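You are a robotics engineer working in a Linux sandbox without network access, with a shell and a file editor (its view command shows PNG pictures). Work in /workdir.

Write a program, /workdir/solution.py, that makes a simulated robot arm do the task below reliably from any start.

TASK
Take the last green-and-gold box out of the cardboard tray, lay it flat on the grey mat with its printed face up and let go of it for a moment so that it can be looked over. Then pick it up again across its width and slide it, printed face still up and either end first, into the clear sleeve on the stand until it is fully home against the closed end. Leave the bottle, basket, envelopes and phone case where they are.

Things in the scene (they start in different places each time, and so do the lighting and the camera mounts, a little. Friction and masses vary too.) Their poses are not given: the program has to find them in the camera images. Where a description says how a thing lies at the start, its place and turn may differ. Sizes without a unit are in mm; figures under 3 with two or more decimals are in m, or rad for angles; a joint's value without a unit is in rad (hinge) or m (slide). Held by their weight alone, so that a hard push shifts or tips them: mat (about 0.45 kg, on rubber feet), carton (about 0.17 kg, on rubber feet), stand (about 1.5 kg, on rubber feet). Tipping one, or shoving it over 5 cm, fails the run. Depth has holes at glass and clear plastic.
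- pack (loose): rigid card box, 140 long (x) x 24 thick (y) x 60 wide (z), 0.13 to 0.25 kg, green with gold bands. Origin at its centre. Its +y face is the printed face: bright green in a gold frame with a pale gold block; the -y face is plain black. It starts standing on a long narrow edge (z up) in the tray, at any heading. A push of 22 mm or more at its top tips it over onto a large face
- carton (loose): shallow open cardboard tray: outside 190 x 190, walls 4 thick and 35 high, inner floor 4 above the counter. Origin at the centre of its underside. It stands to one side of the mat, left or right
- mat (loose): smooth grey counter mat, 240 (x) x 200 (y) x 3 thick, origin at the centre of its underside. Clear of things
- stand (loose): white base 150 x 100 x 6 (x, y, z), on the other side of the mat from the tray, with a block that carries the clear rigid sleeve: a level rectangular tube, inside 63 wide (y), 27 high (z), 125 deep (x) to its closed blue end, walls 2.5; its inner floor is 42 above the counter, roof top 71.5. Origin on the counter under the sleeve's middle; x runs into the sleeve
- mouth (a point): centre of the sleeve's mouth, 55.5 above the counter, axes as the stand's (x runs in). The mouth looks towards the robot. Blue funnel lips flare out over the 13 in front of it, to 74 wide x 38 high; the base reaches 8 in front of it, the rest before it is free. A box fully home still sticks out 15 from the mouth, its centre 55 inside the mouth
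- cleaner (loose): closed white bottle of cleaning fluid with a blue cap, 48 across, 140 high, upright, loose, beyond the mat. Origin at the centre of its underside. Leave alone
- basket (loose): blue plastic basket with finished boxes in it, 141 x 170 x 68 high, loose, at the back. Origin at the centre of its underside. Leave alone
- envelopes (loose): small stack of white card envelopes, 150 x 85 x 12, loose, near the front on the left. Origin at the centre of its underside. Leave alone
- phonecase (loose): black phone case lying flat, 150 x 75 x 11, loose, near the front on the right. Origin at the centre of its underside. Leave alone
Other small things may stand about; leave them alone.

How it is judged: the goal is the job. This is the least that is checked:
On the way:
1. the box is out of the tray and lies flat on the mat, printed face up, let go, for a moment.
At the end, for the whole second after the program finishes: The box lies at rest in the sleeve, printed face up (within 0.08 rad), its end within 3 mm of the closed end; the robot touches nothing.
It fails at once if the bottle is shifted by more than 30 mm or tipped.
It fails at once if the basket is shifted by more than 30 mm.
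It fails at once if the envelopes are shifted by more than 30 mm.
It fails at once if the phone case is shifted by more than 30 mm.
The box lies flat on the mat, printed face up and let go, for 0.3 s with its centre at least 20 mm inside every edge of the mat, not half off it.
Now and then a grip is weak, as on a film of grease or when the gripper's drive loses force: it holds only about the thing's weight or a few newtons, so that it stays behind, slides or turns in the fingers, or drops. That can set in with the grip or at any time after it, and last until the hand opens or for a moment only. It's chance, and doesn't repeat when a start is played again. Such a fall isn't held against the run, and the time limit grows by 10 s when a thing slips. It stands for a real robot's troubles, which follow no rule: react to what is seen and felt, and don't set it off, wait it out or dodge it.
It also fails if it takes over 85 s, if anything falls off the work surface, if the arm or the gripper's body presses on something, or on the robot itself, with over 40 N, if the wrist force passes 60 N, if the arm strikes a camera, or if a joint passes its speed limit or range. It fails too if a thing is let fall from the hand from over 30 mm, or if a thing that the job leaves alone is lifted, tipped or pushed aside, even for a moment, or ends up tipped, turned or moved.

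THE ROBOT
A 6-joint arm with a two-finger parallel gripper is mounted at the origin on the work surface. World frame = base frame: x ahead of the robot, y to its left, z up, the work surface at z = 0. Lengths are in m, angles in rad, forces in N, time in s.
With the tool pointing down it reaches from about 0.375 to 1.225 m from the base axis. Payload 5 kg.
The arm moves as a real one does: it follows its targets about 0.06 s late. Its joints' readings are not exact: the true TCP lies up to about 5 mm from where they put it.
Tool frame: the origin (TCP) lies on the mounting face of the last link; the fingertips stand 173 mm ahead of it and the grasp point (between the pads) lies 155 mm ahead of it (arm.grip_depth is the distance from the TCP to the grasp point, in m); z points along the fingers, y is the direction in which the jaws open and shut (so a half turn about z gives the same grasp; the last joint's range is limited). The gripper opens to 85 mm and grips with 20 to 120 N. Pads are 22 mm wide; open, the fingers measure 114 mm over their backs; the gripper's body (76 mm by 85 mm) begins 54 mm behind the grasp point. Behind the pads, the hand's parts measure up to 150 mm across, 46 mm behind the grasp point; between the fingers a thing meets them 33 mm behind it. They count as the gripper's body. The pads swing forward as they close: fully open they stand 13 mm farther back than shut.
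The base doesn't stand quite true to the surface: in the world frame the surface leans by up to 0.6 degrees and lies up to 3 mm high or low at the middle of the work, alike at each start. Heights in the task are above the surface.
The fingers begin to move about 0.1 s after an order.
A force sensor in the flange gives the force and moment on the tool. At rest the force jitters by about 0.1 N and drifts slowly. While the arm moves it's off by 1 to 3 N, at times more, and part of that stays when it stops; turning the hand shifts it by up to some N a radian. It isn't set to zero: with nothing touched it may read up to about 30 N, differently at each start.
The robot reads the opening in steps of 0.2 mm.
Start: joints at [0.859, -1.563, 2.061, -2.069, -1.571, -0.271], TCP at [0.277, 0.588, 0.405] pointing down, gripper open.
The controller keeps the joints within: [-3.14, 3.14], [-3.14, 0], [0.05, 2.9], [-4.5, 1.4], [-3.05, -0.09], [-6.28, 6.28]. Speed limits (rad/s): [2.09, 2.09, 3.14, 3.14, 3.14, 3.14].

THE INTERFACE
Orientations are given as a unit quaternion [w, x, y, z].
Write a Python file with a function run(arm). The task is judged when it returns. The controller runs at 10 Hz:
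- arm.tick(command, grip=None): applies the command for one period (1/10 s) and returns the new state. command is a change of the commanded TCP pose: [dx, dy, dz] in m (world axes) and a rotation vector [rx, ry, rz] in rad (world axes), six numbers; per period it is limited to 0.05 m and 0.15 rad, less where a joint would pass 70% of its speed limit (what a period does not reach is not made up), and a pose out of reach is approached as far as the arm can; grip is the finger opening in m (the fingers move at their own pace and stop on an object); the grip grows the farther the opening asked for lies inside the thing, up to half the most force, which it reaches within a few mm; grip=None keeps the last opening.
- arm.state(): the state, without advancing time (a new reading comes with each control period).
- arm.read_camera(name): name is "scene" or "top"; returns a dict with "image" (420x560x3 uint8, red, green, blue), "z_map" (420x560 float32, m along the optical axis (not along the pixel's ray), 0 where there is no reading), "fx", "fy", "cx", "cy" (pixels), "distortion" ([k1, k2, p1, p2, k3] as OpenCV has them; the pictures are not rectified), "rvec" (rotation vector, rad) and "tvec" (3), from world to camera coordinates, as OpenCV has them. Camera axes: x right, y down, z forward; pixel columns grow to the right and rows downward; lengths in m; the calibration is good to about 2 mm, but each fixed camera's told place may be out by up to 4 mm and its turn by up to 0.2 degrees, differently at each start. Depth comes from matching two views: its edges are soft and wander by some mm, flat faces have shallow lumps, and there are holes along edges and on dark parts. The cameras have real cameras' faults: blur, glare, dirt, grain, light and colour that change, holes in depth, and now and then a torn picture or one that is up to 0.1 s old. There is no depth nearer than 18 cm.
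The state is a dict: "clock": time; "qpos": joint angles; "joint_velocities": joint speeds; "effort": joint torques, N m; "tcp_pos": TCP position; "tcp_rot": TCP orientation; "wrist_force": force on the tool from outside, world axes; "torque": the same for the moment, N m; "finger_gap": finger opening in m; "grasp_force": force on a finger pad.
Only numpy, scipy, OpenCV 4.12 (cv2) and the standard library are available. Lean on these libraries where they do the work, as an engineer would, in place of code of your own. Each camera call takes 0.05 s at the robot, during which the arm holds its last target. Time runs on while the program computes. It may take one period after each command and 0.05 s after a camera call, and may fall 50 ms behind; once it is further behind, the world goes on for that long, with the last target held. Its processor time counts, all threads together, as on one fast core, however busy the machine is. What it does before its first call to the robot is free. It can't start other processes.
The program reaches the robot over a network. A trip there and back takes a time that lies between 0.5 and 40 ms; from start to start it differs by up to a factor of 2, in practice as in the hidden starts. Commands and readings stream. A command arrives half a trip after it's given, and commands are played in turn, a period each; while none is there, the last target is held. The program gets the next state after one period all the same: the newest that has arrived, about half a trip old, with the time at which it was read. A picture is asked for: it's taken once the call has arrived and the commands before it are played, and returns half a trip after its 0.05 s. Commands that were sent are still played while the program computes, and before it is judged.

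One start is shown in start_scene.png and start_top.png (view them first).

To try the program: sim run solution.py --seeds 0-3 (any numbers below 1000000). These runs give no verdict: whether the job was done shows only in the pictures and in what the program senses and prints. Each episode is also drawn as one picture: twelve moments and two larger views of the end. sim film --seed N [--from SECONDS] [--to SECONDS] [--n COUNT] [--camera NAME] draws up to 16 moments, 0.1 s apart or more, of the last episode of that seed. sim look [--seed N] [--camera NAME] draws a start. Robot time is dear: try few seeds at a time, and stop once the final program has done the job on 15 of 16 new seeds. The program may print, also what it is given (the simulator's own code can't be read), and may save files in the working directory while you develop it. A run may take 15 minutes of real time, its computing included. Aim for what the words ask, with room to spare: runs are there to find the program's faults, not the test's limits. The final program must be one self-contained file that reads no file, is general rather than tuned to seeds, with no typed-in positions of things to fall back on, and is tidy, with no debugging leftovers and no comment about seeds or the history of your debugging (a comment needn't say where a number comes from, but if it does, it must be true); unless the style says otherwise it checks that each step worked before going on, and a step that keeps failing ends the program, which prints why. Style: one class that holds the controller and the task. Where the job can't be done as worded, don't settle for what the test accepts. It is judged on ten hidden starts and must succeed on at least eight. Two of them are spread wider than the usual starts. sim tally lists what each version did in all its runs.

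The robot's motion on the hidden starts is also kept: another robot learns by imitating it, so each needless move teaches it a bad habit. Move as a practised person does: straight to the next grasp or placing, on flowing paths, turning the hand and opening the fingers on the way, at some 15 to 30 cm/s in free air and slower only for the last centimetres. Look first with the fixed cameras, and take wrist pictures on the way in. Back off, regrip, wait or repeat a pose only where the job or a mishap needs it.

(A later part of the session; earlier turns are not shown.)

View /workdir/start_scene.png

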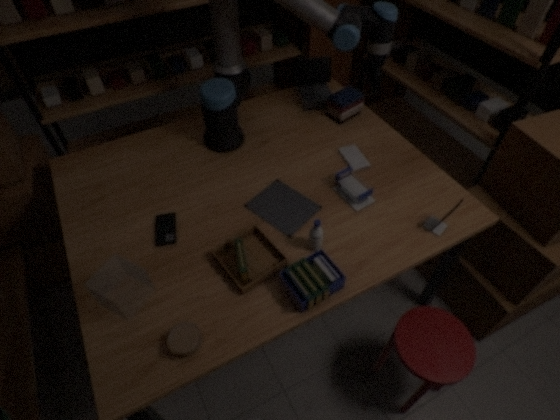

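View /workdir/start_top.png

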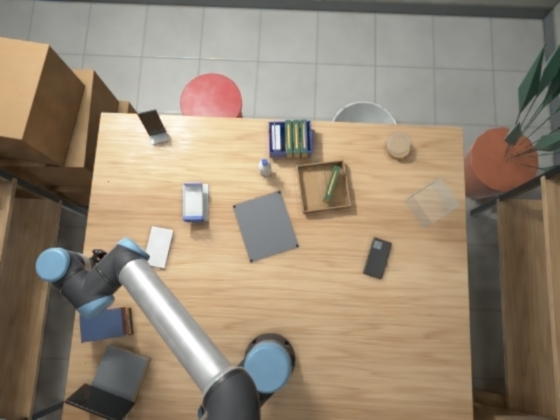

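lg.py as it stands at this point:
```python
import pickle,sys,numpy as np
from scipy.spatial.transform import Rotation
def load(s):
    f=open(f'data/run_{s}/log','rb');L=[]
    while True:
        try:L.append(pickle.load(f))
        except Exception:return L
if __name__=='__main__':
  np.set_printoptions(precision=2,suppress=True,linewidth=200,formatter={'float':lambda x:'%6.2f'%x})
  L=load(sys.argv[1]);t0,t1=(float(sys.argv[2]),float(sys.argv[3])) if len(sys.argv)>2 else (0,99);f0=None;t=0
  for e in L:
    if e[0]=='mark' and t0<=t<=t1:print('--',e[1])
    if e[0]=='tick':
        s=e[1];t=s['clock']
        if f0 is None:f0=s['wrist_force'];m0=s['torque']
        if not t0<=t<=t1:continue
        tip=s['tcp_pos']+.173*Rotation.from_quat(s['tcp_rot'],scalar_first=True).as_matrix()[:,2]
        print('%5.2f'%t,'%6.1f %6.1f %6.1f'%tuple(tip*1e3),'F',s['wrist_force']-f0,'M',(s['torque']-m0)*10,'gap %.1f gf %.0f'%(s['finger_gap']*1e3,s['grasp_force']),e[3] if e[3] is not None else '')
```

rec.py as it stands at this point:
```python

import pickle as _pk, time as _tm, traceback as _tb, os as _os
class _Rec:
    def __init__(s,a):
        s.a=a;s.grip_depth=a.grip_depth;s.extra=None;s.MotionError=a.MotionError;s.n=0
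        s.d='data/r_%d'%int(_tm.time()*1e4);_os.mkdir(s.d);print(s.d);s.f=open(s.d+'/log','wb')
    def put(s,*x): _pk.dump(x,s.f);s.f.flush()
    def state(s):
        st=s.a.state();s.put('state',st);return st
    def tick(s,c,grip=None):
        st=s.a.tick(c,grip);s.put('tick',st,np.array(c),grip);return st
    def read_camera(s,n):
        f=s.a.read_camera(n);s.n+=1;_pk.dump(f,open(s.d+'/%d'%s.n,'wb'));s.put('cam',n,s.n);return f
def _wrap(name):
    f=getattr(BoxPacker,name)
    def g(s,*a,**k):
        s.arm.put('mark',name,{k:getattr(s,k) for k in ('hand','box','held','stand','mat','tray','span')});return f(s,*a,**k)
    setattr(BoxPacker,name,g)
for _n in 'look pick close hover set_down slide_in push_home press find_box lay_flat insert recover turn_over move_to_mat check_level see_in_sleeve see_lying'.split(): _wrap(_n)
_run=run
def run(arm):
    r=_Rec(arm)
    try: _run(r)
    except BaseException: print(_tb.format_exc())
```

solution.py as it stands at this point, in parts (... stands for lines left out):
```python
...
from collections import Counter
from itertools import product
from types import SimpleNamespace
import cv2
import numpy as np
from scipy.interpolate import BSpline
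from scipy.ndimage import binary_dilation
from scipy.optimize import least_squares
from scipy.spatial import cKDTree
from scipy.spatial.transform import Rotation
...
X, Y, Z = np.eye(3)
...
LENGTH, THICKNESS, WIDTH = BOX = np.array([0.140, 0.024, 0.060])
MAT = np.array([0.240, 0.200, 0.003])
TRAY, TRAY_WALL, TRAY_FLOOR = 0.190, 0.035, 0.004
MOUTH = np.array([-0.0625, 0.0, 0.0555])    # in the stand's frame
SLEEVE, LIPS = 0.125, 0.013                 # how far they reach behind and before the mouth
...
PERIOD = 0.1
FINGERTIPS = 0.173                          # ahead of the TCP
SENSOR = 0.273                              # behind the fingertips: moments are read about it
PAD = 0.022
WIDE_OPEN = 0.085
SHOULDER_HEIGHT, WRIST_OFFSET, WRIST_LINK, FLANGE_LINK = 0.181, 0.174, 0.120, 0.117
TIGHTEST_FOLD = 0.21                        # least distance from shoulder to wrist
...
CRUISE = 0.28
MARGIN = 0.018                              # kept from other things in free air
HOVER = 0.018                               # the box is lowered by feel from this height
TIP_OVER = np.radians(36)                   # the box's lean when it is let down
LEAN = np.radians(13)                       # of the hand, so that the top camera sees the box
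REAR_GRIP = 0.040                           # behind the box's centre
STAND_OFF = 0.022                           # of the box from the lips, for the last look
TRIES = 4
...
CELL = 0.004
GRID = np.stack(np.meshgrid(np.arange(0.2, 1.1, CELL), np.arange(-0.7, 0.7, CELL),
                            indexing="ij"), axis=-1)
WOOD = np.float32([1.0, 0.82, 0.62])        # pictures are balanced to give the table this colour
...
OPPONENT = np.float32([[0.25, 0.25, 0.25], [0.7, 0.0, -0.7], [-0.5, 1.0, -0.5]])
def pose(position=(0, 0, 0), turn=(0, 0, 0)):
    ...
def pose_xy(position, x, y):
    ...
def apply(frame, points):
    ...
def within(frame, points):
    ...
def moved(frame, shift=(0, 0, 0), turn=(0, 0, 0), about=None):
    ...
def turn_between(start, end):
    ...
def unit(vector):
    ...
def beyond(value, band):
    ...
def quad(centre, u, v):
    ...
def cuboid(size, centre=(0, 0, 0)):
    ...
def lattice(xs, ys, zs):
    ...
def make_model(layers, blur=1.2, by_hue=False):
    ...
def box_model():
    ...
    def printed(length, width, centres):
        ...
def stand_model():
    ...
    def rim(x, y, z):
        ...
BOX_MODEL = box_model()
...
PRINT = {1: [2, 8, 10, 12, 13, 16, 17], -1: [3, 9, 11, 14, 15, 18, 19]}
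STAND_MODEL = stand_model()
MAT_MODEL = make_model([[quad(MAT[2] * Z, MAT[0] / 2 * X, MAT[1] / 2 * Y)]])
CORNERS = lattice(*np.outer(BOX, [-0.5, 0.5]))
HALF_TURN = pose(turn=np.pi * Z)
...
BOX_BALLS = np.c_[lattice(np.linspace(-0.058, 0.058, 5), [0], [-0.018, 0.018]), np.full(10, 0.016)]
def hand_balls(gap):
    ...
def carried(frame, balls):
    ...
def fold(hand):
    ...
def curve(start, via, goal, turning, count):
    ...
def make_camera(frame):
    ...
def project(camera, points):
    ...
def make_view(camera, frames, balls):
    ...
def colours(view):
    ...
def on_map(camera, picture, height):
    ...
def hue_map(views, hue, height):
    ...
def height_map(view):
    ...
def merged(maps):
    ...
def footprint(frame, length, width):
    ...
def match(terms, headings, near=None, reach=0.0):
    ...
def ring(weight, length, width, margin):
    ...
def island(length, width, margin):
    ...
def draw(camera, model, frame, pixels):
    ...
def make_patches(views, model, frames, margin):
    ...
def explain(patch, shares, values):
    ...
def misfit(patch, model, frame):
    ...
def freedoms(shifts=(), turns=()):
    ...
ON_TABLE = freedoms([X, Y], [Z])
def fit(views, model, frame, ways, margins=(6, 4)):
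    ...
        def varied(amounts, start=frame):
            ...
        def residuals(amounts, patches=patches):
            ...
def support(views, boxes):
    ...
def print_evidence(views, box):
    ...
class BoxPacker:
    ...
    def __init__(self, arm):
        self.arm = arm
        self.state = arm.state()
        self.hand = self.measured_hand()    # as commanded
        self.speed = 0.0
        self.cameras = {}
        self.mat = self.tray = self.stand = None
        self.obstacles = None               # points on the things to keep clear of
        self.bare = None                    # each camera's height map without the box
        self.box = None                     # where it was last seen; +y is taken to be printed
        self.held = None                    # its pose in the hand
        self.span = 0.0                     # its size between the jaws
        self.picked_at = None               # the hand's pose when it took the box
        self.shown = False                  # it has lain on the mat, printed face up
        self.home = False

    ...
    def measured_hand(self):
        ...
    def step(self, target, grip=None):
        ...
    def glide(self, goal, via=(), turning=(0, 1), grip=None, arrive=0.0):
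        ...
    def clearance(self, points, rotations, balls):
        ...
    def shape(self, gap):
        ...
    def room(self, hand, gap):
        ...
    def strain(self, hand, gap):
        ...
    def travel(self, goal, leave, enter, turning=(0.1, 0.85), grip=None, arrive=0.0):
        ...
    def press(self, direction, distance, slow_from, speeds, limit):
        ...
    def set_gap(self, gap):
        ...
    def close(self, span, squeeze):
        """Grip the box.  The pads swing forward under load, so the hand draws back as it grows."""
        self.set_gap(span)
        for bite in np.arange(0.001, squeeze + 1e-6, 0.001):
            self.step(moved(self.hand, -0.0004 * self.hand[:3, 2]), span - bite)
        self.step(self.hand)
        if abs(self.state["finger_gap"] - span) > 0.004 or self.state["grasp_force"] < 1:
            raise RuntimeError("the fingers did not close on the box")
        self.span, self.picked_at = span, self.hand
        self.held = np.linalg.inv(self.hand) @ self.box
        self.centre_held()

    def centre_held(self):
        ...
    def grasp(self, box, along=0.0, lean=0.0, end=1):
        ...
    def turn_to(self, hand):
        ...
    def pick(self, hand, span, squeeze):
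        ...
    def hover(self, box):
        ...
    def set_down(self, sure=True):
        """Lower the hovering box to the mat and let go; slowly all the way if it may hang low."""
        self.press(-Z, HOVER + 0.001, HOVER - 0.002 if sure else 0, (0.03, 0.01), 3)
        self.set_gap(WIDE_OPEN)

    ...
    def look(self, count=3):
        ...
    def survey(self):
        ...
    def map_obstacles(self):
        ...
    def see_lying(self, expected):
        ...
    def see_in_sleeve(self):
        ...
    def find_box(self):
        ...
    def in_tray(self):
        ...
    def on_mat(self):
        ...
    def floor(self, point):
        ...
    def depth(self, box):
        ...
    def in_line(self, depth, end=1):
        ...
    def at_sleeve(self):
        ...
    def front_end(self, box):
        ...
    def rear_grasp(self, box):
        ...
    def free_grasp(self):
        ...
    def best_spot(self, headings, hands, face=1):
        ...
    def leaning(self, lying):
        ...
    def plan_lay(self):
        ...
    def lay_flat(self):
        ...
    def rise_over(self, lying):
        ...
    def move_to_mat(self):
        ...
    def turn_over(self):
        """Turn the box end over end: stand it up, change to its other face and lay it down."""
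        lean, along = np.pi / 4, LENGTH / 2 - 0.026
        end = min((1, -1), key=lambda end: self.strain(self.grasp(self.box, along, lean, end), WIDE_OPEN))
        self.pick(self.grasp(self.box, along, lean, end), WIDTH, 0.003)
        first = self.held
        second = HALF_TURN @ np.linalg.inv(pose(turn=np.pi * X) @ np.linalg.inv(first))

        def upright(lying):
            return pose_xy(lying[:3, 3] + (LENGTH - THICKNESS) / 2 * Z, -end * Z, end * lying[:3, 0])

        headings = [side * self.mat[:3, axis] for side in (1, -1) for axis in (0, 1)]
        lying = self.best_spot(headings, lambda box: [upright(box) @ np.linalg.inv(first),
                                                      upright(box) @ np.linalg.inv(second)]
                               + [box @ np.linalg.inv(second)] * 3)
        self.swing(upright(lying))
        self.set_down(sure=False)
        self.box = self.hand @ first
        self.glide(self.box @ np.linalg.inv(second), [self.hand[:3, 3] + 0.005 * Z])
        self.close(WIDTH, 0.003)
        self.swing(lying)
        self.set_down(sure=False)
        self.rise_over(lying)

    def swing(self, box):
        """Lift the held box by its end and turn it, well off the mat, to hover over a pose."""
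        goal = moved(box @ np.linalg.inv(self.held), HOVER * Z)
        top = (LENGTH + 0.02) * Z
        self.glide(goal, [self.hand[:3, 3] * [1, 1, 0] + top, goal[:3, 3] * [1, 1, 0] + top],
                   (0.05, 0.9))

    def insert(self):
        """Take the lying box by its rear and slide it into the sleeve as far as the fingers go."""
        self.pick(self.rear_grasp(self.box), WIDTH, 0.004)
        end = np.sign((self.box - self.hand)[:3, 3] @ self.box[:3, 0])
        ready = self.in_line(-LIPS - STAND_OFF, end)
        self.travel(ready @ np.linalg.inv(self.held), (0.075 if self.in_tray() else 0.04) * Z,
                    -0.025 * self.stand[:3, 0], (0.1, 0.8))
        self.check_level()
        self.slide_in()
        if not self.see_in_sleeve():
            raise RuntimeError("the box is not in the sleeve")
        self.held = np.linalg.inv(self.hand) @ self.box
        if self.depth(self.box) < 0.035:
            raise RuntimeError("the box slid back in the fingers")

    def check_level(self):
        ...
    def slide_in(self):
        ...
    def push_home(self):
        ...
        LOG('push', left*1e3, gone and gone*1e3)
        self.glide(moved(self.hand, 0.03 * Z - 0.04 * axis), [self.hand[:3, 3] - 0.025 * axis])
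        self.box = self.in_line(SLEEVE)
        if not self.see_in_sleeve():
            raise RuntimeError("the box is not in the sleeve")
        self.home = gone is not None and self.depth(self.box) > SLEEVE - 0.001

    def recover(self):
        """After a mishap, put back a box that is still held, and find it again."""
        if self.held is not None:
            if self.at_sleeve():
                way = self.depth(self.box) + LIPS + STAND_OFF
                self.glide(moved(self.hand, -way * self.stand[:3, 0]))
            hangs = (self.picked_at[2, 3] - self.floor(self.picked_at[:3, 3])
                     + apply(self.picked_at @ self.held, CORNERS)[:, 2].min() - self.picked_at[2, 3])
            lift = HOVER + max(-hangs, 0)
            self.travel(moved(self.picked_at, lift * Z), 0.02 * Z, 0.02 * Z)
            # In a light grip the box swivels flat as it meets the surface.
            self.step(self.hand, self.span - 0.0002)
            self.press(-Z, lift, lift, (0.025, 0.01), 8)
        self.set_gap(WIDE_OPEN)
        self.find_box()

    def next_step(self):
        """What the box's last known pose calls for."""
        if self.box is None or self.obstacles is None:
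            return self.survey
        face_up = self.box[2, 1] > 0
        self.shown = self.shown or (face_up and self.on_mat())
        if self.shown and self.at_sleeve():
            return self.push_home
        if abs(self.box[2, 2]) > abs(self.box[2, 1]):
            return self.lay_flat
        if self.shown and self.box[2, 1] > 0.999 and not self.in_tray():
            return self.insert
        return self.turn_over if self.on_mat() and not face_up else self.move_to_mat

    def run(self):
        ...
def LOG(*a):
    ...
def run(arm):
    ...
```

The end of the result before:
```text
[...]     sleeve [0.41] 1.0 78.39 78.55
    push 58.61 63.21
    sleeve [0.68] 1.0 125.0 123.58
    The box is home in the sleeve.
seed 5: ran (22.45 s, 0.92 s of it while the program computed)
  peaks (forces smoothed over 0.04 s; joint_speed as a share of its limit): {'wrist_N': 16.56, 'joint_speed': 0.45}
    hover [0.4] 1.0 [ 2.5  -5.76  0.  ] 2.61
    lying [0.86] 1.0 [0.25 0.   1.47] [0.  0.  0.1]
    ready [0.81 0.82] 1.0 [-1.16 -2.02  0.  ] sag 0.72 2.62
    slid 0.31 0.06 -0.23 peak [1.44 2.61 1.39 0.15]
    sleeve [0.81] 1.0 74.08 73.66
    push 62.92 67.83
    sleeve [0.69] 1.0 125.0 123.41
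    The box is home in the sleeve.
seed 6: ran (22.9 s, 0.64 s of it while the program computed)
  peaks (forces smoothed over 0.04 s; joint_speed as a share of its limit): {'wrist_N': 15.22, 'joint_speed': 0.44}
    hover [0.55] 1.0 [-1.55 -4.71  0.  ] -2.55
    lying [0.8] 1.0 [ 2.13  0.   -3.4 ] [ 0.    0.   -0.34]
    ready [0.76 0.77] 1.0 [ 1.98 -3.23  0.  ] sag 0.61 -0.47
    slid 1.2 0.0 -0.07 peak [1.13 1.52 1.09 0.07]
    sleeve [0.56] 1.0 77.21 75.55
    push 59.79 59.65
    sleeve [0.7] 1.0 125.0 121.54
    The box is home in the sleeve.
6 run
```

```bash
cd /workdir; grep drawn last.txt; python3 lg.py 1 10 18.5; cp $(grep "seed 1 drawn" last.txt | awk '{print $NF}') pics/a.png
```

View /workdir/pics/a.png

```text
seed 1 drawn, picture: /workdir/pics/film_37_1.png
seed 2 drawn, picture: /workdir/pics/film_37_2.png
seed 3 drawn, picture: /workdir/pics/film_37_3.png
seed 4 drawn, picture: /workdir/pics/film_37_4.png
seed 5 drawn, picture: /workdir/pics/film_37_5.png
seed 6 drawn, picture: /workdir/pics/film_37_6.png
10.37  480.6 -107.3   58.0 F [ -1.68   9.82   0.95] M [  1.10   3.39   1.53] gap 84.9 gf 0 0.085
10.47  481.6 -106.8   52.5 F [ -1.37  10.25   1.28] M [  0.87   3.33   1.44] gap 84.9 gf 0 0.085
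10.57  483.4 -105.9   41.1 F [ -1.87  10.41  -0.33] M [  1.12   3.35   1.58] gap 84.9 gf 0 0.085
10.67  485.6 -105.0   27.8 F [ -2.41  10.53   0.48] M [  1.40   3.39   1.61] gap 84.9 gf 0 0.085
10.77  487.6 -104.8   17.4 F [ -2.63  10.75  -0.06] M [  1.37   3.71   1.64] gap 84.9 gf 0 0.085
10.87  489.1 -104.7   10.3 F [ -2.44  10.67   0.61] M [  1.34   3.44   1.50] gap 84.9 gf 0 0.085
10.97  490.0 -104.8    6.6 F [ -1.75  10.71   0.87] M [  1.44   3.60   1.42] gap 84.9 gf 0 0.085
-- close
11.07  490.3 -104.8    5.5 F [ -1.41  10.73   0.42] M [  1.30   3.27   1.61] gap 84.9 gf 0 0.06
11.17  490.3 -104.8    5.5 F [ -0.99  10.28   0.45] M [  1.18   3.25   1.63] gap 74.0 gf 0 0.06
11.27  490.3 -104.8    5.7 F [ -2.84  10.88   4.95] M [  2.68   2.46   2.99] gap 60.8 gf 6 0.059
11.37  490.3 -104.8    6.2 F [ -0.46  10.59  -0.72] M [  2.09   2.60   1.74] gap 59.7 gf 34 0.057999999999999996
11.47  490.1 -104.7    6.5 F [ -1.29   6.50  -0.60] M [ -9.22   4.08  -4.23] gap 58.8 gf 47 0.056999999999999995
11.57  490.0 -104.8    6.9 F [ -1.02   9.78  -1.17] M [  0.79   3.62   1.10] gap 59.7 gf 12 0.055999999999999994
11.67  490.0 -104.8    7.2 F [ -1.12   9.36  -0.64] M [  0.43   3.21   1.03] gap 59.9 gf 7 
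11.77  489.8 -104.8    8.4 F [ -1.17  10.24  -0.73] M [  0.88   3.34   1.09] gap 59.9 gf 6 
11.87  488.9 -105.0   13.9 F [ -2.01  11.00  -0.42] M [  3.39   3.05   2.16] gap 59.9 gf 5 
11.97  484.2 -106.7   24.9 F [  0.48   8.79  -0.07] M [  1.45   2.34   1.64] gap 56.5 gf 0 
-- recover
12.07  478.7 -108.5   33.1 F [ -1.83   9.74   1.30] M [  0.94   3.99   1.51] gap 56.1 gf 0 0.085
12.17  478.2 -108.7   33.6 F [ -1.46  10.18   0.10] M [  1.14   3.31   1.53] gap 67.6 gf 0 0.085
12.27  478.2 -108.6   33.4 F [ -1.44  10.42   0.05] M [  1.31   3.40   1.55] gap 81.3 gf 0 0.085
-- find_box
12.37  477.9 -108.5   35.0 F [ -1.94  10.00  -0.79] M [  1.31   3.55   1.62] gap 84.9 gf 0 
12.47  477.5 -108.4   40.9 F [ -1.65  10.95   0.76] M [  1.24   3.39   1.56] gap 84.9 gf 0 
12.57  476.6 -107.8   51.7 F [ -1.30  10.94   0.35] M [  1.23   3.65   1.30] gap 84.9 gf 0 
12.67  475.2 -105.7   69.4 F [ -0.62   9.81   1.65] M [  1.13   3.27   1.36] gap 84.9 gf 0 
12.77  472.9 -100.1   92.3 F [ -2.47   8.24   1.05] M [  0.46   2.89   1.43] gap 84.9 gf 0 
12.87  469.6  -88.2  115.5 F [ -0.17   9.21  -0.13] M [  0.20   2.75   1.20] gap 84.9 gf 0 
12.97  465.2  -68.9  132.5 F [ -1.30  10.02   2.33] M [  0.27   2.94   1.53] gap 84.9 gf 0 
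13.07  460.3  -44.4  141.3 F [ -1.84   9.95   1.19] M [  0.93   2.97   1.50] gap 84.9 gf 0 
13.17  455.3  -18.4  145.7 F [ -1.60  11.78   2.24] M [  1.04   2.42   1.50] gap 84.9 gf 0 
13.27  450.5    7.6  149.4 F [ -0.08  11.88   0.18] M [  0.74   1.58   1.60] gap 84.9 gf 0 
13.37  445.8   33.5  153.1 F [ -1.69  11.50   0.80] M [  0.74   0.75   1.35] gap 84.9 gf 0 
13.47  441.3   58.3  156.8 F [ -2.72   8.71   0.52] M [  1.07   0.24   1.56] gap 84.9 gf 0 
13.57  437.3   80.5  160.1 F [ -2.50   9.78   1.10] M [  1.22  -0.58   1.77] gap 84.9 gf 0 
13.67  433.8   99.6  162.8 F [ -0.67  11.29  -0.37] M [  1.25  -0.75   1.65] gap 84.9 gf 0 
13.77  430.8  115.5  165.1 F [ -0.97  10.44  -0.82] M [  1.44  -1.17   1.48] gap 84.9 gf 0 
13.87  428.4  128.4  167.0 F [ -1.83  11.04  -0.83] M [  1.39  -1.32   1.59] gap 84.9 gf 0 
13.97  426.6  138.2  168.4 F [ -3.21  11.92  -0.04] M [  1.55  -1.19   1.36] gap 84.9 gf 0 
14.07  425.3  144.8  169.4 F [ -3.22  10.44   0.31] M [  1.53  -1.42   1.62] gap 84.9 gf 0 
14.17  424.7  148.3  169.9 F [ -2.18  11.02   1.05] M [  1.42  -1.34   1.56] gap 84.9 gf 0 
-- look
14.27  424.5  149.4  170.0 F [ -2.35  10.95  -0.14] M [  1.29  -1.33   1.46] gap 84.9 gf 0 
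-- insert
-- pick
15.79  424.7  148.2  169.7 F [ -2.82  11.46  -0.63] M [  1.67  -1.33   1.59] gap 84.9 gf 0 0.085
15.89  425.6  142.8  168.3 F [ -3.31  11.77  -1.28] M [  2.02  -1.39   1.50] gap 84.9 gf 0 0.085
15.99  427.5  131.2  165.3 F [ -3.07  11.05   0.15] M [  1.91  -1.24   1.36] gap 84.9 gf 0 0.085
16.09  430.5  113.2  160.6 F [ -4.13  10.31  -0.84] M [  1.90  -1.24   1.55] gap 84.9 gf 0 0.085
16.19  434.3   89.9  154.5 F [ -3.19  11.42  -0.70] M [  1.49  -0.79   1.71] gap 84.9 gf 0 0.085
16.29  438.3   64.1  147.7 F [ -1.94  11.92   0.72] M [  1.10  -0.36   1.46] gap 84.9 gf 0 0.085
16.39  442.4   38.2  140.9 F [ -1.28  12.46   0.07] M [  1.02   0.40   1.48] gap 84.9 gf 0 0.085
16.49  446.4   12.3  134.0 F [ -3.07  11.17   0.12] M [  1.08   1.29   1.40] gap 84.9 gf 0 0.085
16.59  450.5  -13.7  127.3 F [ -2.97  12.03  -0.04] M [  1.13   2.09   1.51] gap 84.9 gf 0 0.085
16.69  454.7  -39.4  120.0 F [ -0.22  10.27   0.69] M [  1.30   2.68   1.60] gap 84.9 gf 0 0.085
16.79  459.6  -63.8  109.7 F [ -2.36  10.92   0.80] M [  0.88   3.00   1.55] gap 84.9 gf 0 0.085
16.89  465.2  -83.2   94.0 F [ -0.79   9.63   1.20] M [  0.20   3.38   1.49] gap 84.9 gf 0 0.085
16.99  470.6  -95.4   75.0 F [ -2.38  10.02   1.93] M [  0.40   3.37   1.41] gap 84.9 gf 0 0.085
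17.09  475.3 -101.9   56.5 F [ -2.04  10.12  -0.18] M [  0.59   3.33   1.34] gap 84.9 gf 0 0.085
17.19  479.2 -105.1   40.3 F [ -1.51  11.82  -1.76] M [  1.04   3.37   1.44] gap 84.9 gf 0 0.085
17.29  482.3 -106.7   27.2 F [ -1.33   9.28  -0.14] M [  0.84   3.32   1.76] gap 84.9 gf 0 0.085
17.39  484.6 -107.4   17.2 F [ -1.80   9.21  -0.61] M [  1.08   3.66   1.48] gap 84.9 gf 0 0.085
17.49  486.0 -107.6   11.1 F [ -1.18  10.00   0.25] M [  1.04   3.52   1.64] gap 84.9 gf 0 0.085
17.59  486.8 -107.7    7.7 F [ -1.48  11.03   0.65] M [  1.31   3.38   1.49] gap 84.9 gf 0 0.085
-- close
17.69  487.3 -107.7    5.6 F [ -1.63  10.97  -0.37] M [  1.17   3.38   1.55] gap 84.9 gf 0 0.06
17.79  487.4 -107.7    5.5 F [ -1.75  10.88   0.28] M [  1.25   3.30   1.35] gap 74.0 gf 0 0.06
17.89  487.3 -107.7    5.7 F [ -2.93  13.71   3.70] M [ 10.34   3.86   3.87] gap 60.6 gf 2 0.059
17.99  487.2 -107.7    6.1 F [ -1.80  10.93  -1.20] M [  1.98   3.31   1.72] gap 59.5 gf 25 0.057999999999999996
18.09  487.1 -107.7    6.5 F [ -1.48  10.19  -1.16] M [  1.42   4.34   1.58] gap 58.8 gf 50 0.056999999999999995
18.19  487.0 -107.7    6.8 F [ -1.73  10.06  -1.08] M [  1.23   5.65   1.63] gap 58.6 gf 65 0.055999999999999994
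18.29  486.9 -107.7    7.0 F [ -1.77   9.77  -1.57] M [  1.01   5.60   1.60] gap 58.6 gf 65 
18.39  486.8 -107.6    8.2 F [ -1.03  10.18  -2.04] M [  1.43   5.87   1.59] gap 58.6 gf 65 
18.49  485.8 -107.9   13.7 F [ -2.57  11.07  -1.86] M [  1.25   5.49   1.40] gap 58.6 gf 65
```

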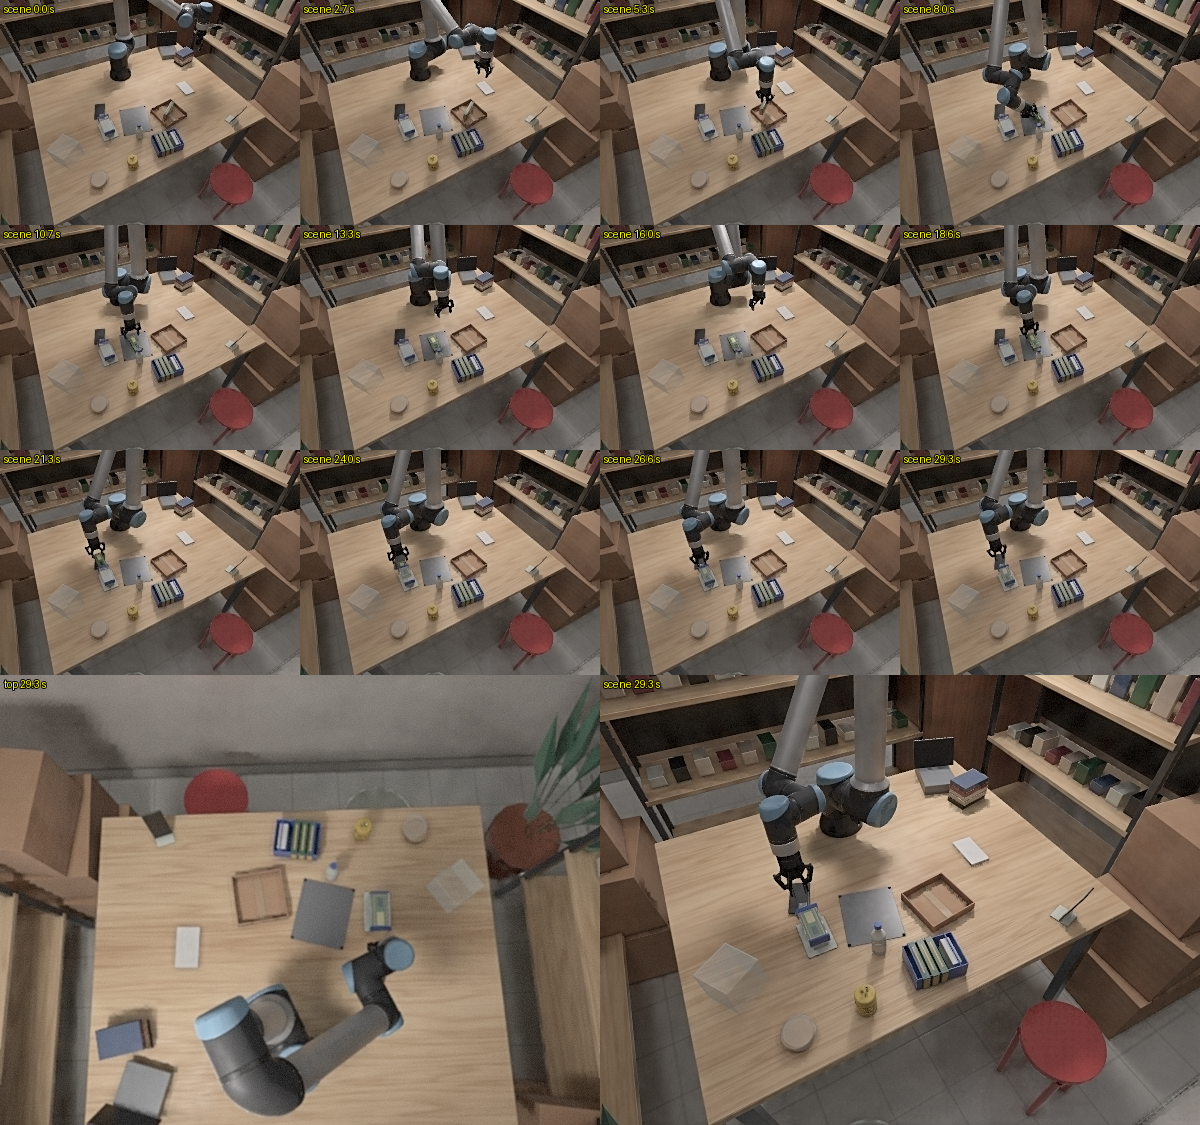

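```bash
cd /workdir; cat > ed.py <<'E'
s=open('solution.py').read()
def rep(a,b,n=1):
    global s
    assert s.count(a)==n,(a,s.count(a))
    s=s.replace(a,b)
def between(a,b,new):
    global s
    i=s.index(a);j=s.index(b,i);s=s[:i]+new+s[j:]
def save(): open('solution.py','w').write(s)
E
python3 - <<'E'
exec(open('ed.py').read())
between('        self.set_gap(span)\n','        self.held = np.linalg.inv(self.hand) @ self.box\n        self.centre','''        start = self.hand
        for attempt in range(2):
            if attempt:
                print(f"{self.state['clock']:.1f} s: the grip feels weak; gripping again.")
                self.set_gap(span + 0.025)
                self.step(start)
            self.set_gap(span)
            for bite in np.arange(0.001, squeeze + 1e-6, 0.001):
                self.step(moved(self.hand, -0.0004 * self.hand[:3, 2]), span - bite)
            self.step(self.hand)
            if self.state["grasp_force"] > 15 or self.state["finger_gap"] < span - 0.0014:
                break
        if abs(self.state["finger_gap"] - span) > 0.004 or self.state["grasp_force"] < 2:
            raise RuntimeError("the fingers did not close on the box")
        self.span, self.picked_at, self.picked_from = span, self.hand, self.box
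''')
rep('''        self.picked_at = None               # the hand's pose when it took the box
''','''        self.picked_at = None               # the hand's pose when it took the box
        self.picked_from = None             # and the box's
''')
rep("self.press(-Z, HOVER + 0.001, HOVER - 0.002 if sure else 0, (0.03, 0.01), 3)",
'''if sure:
            self.press(-Z, HOVER + 0.001, HOVER - 0.002, (0.03, 0.01), 3)
        else:
            self.press(-Z, HOVER + 0.01, 0, (0.012, 0.012), 3)''')
rep("slowly all the way if it may hang low.","slowly if its height is not sure.")
between('    def swing','    def insert','''    def swing(self, box, turning):
        """Lift the held box by its end and turn it, well off the mat, to hover over a pose."""
        goal = moved(box @ np.linalg.inv(self.held), HOVER * Z)
        self.travel(goal, (LENGTH - self.hand[2, 3]) * Z, (LENGTH + 0.01 - goal[2, 3]) * Z, turning)

''')
rep("self.swing(upright(lying))","self.swing(upright(lying), (0.15, 1))")
rep("self.swing(lying)","self.swing(lying, (0.05, 0.75))")
between('    def recover','    def next_step','''    def recover(self):
        """After a mishap, put back a box that is still held, and find it again."""
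        if self.held is not None:
            if self.at_sleeve():
                way = self.depth(self.box) + LIPS + STAND_OFF
                self.glide(moved(self.hand, -way * self.stand[:3, 0]))
            sag = (apply(self.picked_from, CORNERS)[:, 2].min()
                   - apply(self.picked_at @ self.held, CORNERS)[:, 2].min())
            lift = HOVER + max(sag, 0)
            self.travel(moved(self.picked_at, lift * Z), 0.02 * Z, 0.02 * Z)
            # In a light grip the box swivels flat as it meets the surface.
            self.step(self.hand, self.span - 0.0002)
            self.press(-Z, lift, lift, (0.025, 0.01), 8)
        self.set_gap(WIDE_OPEN)
        lay, self.picked_from = self.picked_from, None
        if lay is not None and lay[2, 1] > 0.999 and np.linalg.norm((lay - self.box)[:3, 3]) < 0.06:
            self.rise_over(lay)
        else:
            self.find_box()

''')
save()
E
python3 - <<'E'
s=open('/workdir/rec.py').read()
s=s.replace("    setattr(BoxPacker,name,g)","    g.__name__=name;setattr(BoxPacker,name,g)")
open('/workdir/rec.py','w').write(s)
E
cat > inj.py <<'E'

# fault injection, development only
_I=dict(n=0,t=None,on=False,done=False)
_close=BoxPacker.close;_step=BoxPacker.step
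def close(s,span,sq):
    _close(s,span,sq);_I['n']+=1;_I['k']=0;_I['ask']=span-sq
def step(s,target,grip=None):
    if MODE[0]=='weak' and _I['n']==MODE[1] and not _I['done']:
        _I['k']+=1
        if grip is not None and grip>s.span+.004:_I['done']=True
        elif _I['k']>=MODE[2]+MODE[3] or (_I['k']>MODE[2]+1 and s.state['grasp_force']<.2 and MODE[4]<0):_I['done']=True;grip=_I['ask']
        elif _I['k']>=MODE[2]:grip=s.span+MODE[4]/1000
    _step(s,target,grip)
BoxPacker.close=close;BoxPacker.step=step
if MODE[0]=='face':
    _pe=print_evidence;_c=[0]
    def print_evidence(v,b):
        e=_pe(v,b)
        return e if _I['n']>1 or _I.get('laid') else -e
    _ro=BoxPacker.rise_over
    def ro(s,l): _I['laid']=True;_ro(s,l)
    BoxPacker.rise_over=ro
if MODE[0]=='aim':
    _sl=BoxPacker.slide_in
    def sl(s):
        if not _I['done']:
            _I['done']=True;s.glide(moved(s.hand,s.stand[:3,:3]@np.array(MODE[1])/1000));s.box=moved(s.box,-s.stand[:3,:3]@np.array(MODE[1])/1000);s.held=np.linalg.inv(s.hand)@s.box
        _sl(s)
    BoxPacker.slide_in=sl
E
cat > fi.sh <<'E'
#!/bin/bash
# seed mode
(cat solution.py; echo "MODE=$2"; cat inj.py rec.py) > dev_$1.py
sim run dev_$1.py --seeds $1 > last_$1.txt 2>&1; echo "== $2"; grep -v -e "data/r_" -e printed: -e "^1 run" last_$1.txt
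f=$(grep -oE "data/r_[0-9]+" last_$1.txt | head -1); rm -rf data/run_$1; mv $f data/run_$1; rm dev_$1.py
E
chmod +x fi.sh; ./fi.sh 8 "('face',)"; ./fi.sh 10 "('weak',1,6,2,3)"; ./fi.sh 12 "('weak',2,6,1,0.1)"; ./fi.sh 13 "('aim',(0,9,0))"
```

```text
== ('face',)
seed 8: ran (45.21 s, 2.03 s of it while the program computed)
  peaks (forces smoothed over 0.04 s; joint_speed as a share of its limit): {'wrist_N': 28.89, 'joint_speed': 0.43}
    hover [0.6] 0.74 [ 9.95 -7.31  0.  ] -3.1
    lying [0.59] -1.0 [10.74  0.    2.63] [0.   0.   0.49]
    search [0.65 0.65 0.56 0.65 0.59 0.2  0.57 0.44 0.31 0.66]
    found [476.86  66.07  15.  ] [ 0. -1.  0.] 1.0
    lying [0.85] 1.0 [11.76  0.   -1.88] [0.   0.   2.91]
    ready [0.62 0.63] 1.0 [ 2.6  -7.07  0.  ] sag -4.52 -2.24
    slid 0.9 -0.63 0.0 peak [0.85 1.44 2.03 0.03]
    sleeve [0.5] 0.36 77.84 78.71
    push 59.16 57.32
    sleeve [0.59] 1.0 125.0 128.33
    The box is home in the sleeve.
seed 8 drawn, picture: /workdir/pics/film_38_8.png
== ('weak',1,6,2,3)
seed 10: stopped at 17.58 s: the force at the wrist passed 60 N (17.58 s, 1.79 s of it while the program computed)
  peaks (forces smoothed over 0.04 s; joint_speed as a share of its limit): {'wrist_N': 64.23, 'joint_speed': 0.3}
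    7.0 s, lay_flat: the box slipped out of the fingers.
    search [ 0.78  0.79  0.79  0.72  0.79 -0.04  0.2  -0.    0.24  0.79]
    found [ 539.69 -272.66   16.  ] [0. 1. 0.] 1.0
    Traceback (most recent call last):
      File "/workdir/dev_10.py", line 1181, in run
        try: _run(r)
             ~~~~^^^
      File "/workdir/dev_10.py", line 1128, in run
        BoxPacker(arm).run()
        ~~~~~~~~~~~~~~~~~~^^
      File "/workdir/dev_10.py", line 1113, in run
        step()
        ~~~~^^
      File "/workdir/dev_10.py", line 1175, in g
        s.arm.put('mark',name,{k:getattr(s,k) for k in ('hand','box','held','stand','mat','tray','span')});return f(s,*a,**k)
                                                                                                                  ~^^^^^^^^^^
      File "/workdir/dev_10.py", line 945, in move_to_mat
        self.set_down(sure=False)
        ~~~~~~~~~~~~~^^^^^^^^^^^^
      File "/workdir/dev_10.py", line 1175, in g
        s.arm.put('mark',name,{k:getattr(s,k) for k in ('hand','box','held','stand','mat','tray','span')});return f(s,*a,**k)
                                                                                                                  ~^^^^^^^^^^
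      File "/workdir/dev_10.py", line 664, in set_down
        self.press(-Z, HOVER + 0.01, 0, (0.012, 0.012), 3)
        ~~~~~~~~~~^^^^^^^^^^^^^^^^^^^^^^^^^^^^^^^^^^^^^^^^
      File "/workdir/dev_10.py", line 1175, in g
        s.arm.put('mark',name,{k:getattr(s,k) for k in ('hand','box','held','stand','mat','tray','span')});return f(s,*a,**k)
                                                                                                                  ~^^^^^^^^^^
      File "/workdir/dev_10.py", line 582, in press
        self.step(moved(start, (gone - 0.0006) * direction))
        ~~~~~~~~~^^^^^^^^^^^^^^^^^^^^^^^^^^^^^^^^^^^^^^^^^^^
      File "/workdir/dev_10.py", line 1142, in step
        _step(s,target,grip)
        ~~~~~^^^^^^^^^^^^^^^
      File "/workdir/dev_10.py", line 497, in step
        self.state = self.arm.tick(np.r_[shift, turn_between(self.hand, target)], grip)
                     ~~~~~~~~~~~~~^^^^^^^^^^^^^^^^^^^^^^^^^^^^^^^^^^^^^^^^^^^^^^^^^^^^^
      File "/workdir/dev_10.py", line 1169, in tick
        st=s.a.tick(c,grip);s.put('tick',st,np.array(c),grip);return st
    Over: ended
seed 10 drawn, picture: /workdir/pics/film_39_10.png
== ('weak',2,6,1,0.1)
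seed 12: ran (29.43 s, 0.68 s of it while the program computed)
  peaks (forces smoothed over 0.04 s; joint_speed as a share of its limit): {'wrist_N': 14.2, 'joint_speed': 0.47}
    hover [0.69] 1.0 [ 1.96 -1.29  0.  ] -1.38
    lying [0.84] 1.0 [-1.33  0.   -0.35] [ 0.    0.   -0.21]
    ready [0.31 0.75] 1.0 [-0.27 -2.33  0.  ] sag 30.61 20.35
    12.8 s, insert: the box has turned in the fingers.
    lying [0.82] 1.0 [-0.62  0.   -2.  ] [ 0.    0.   -0.92]
    ready [0.64 0.66] 1.0 [-3.74 -0.94  0.  ] sag 2.57 5.62
    slid 0.19 0.38 -0.14 peak [1.55 0.39 1.88 0.08]
    sleeve [0.51] 1.0 71.49 71.05
    push 65.51 67.33
    sleeve [0.71] 1.0 125.0 121.99
    The box is home in the sleeve.
seed 12 drawn, picture: /workdir/pics/film_40_12.png
== ('aim',(0,9,0))
seed 13: ran (33.17 s, 0.72 s of it while the program computed)
  peaks (forces smoothed over 0.04 s; joint_speed as a share of its limit): {'wrist_N': 13.57, 'joint_speed': 0.39}
    hover [0.54] 1.0 [ 4.76 -2.18  0.  ] 1.23
    lying [0.87] 1.0 [-3.98  0.   -0.74] [ 0.    0.   -0.95]
    ready [0.84 0.85] 1.0 [-3.67  1.56  0.  ] sag 4.12 3.56
    slid -10.79 0.22 4.33 peak [8.26 4.2  1.56 0.41]
    sleeve [0.16] 1.0 71.52 73.42
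    push 65.48 12.72
    sleeve [0.16] 1.0 125.0 79.68
    push 57.32 15.15
    sleeve [0.39] 1.0 125.0 90.35
    push 46.65 None
    sleeve [0.19] 1.0 125.0 131.56
    push 12.0 None
    sleeve [0.17] 1.0 125.0 131.21
    Giving up: push_home keeps failing; last, it did not have the result it should.
seed 13 drawn, picture: /workdir/pics/film_41_13.png
```

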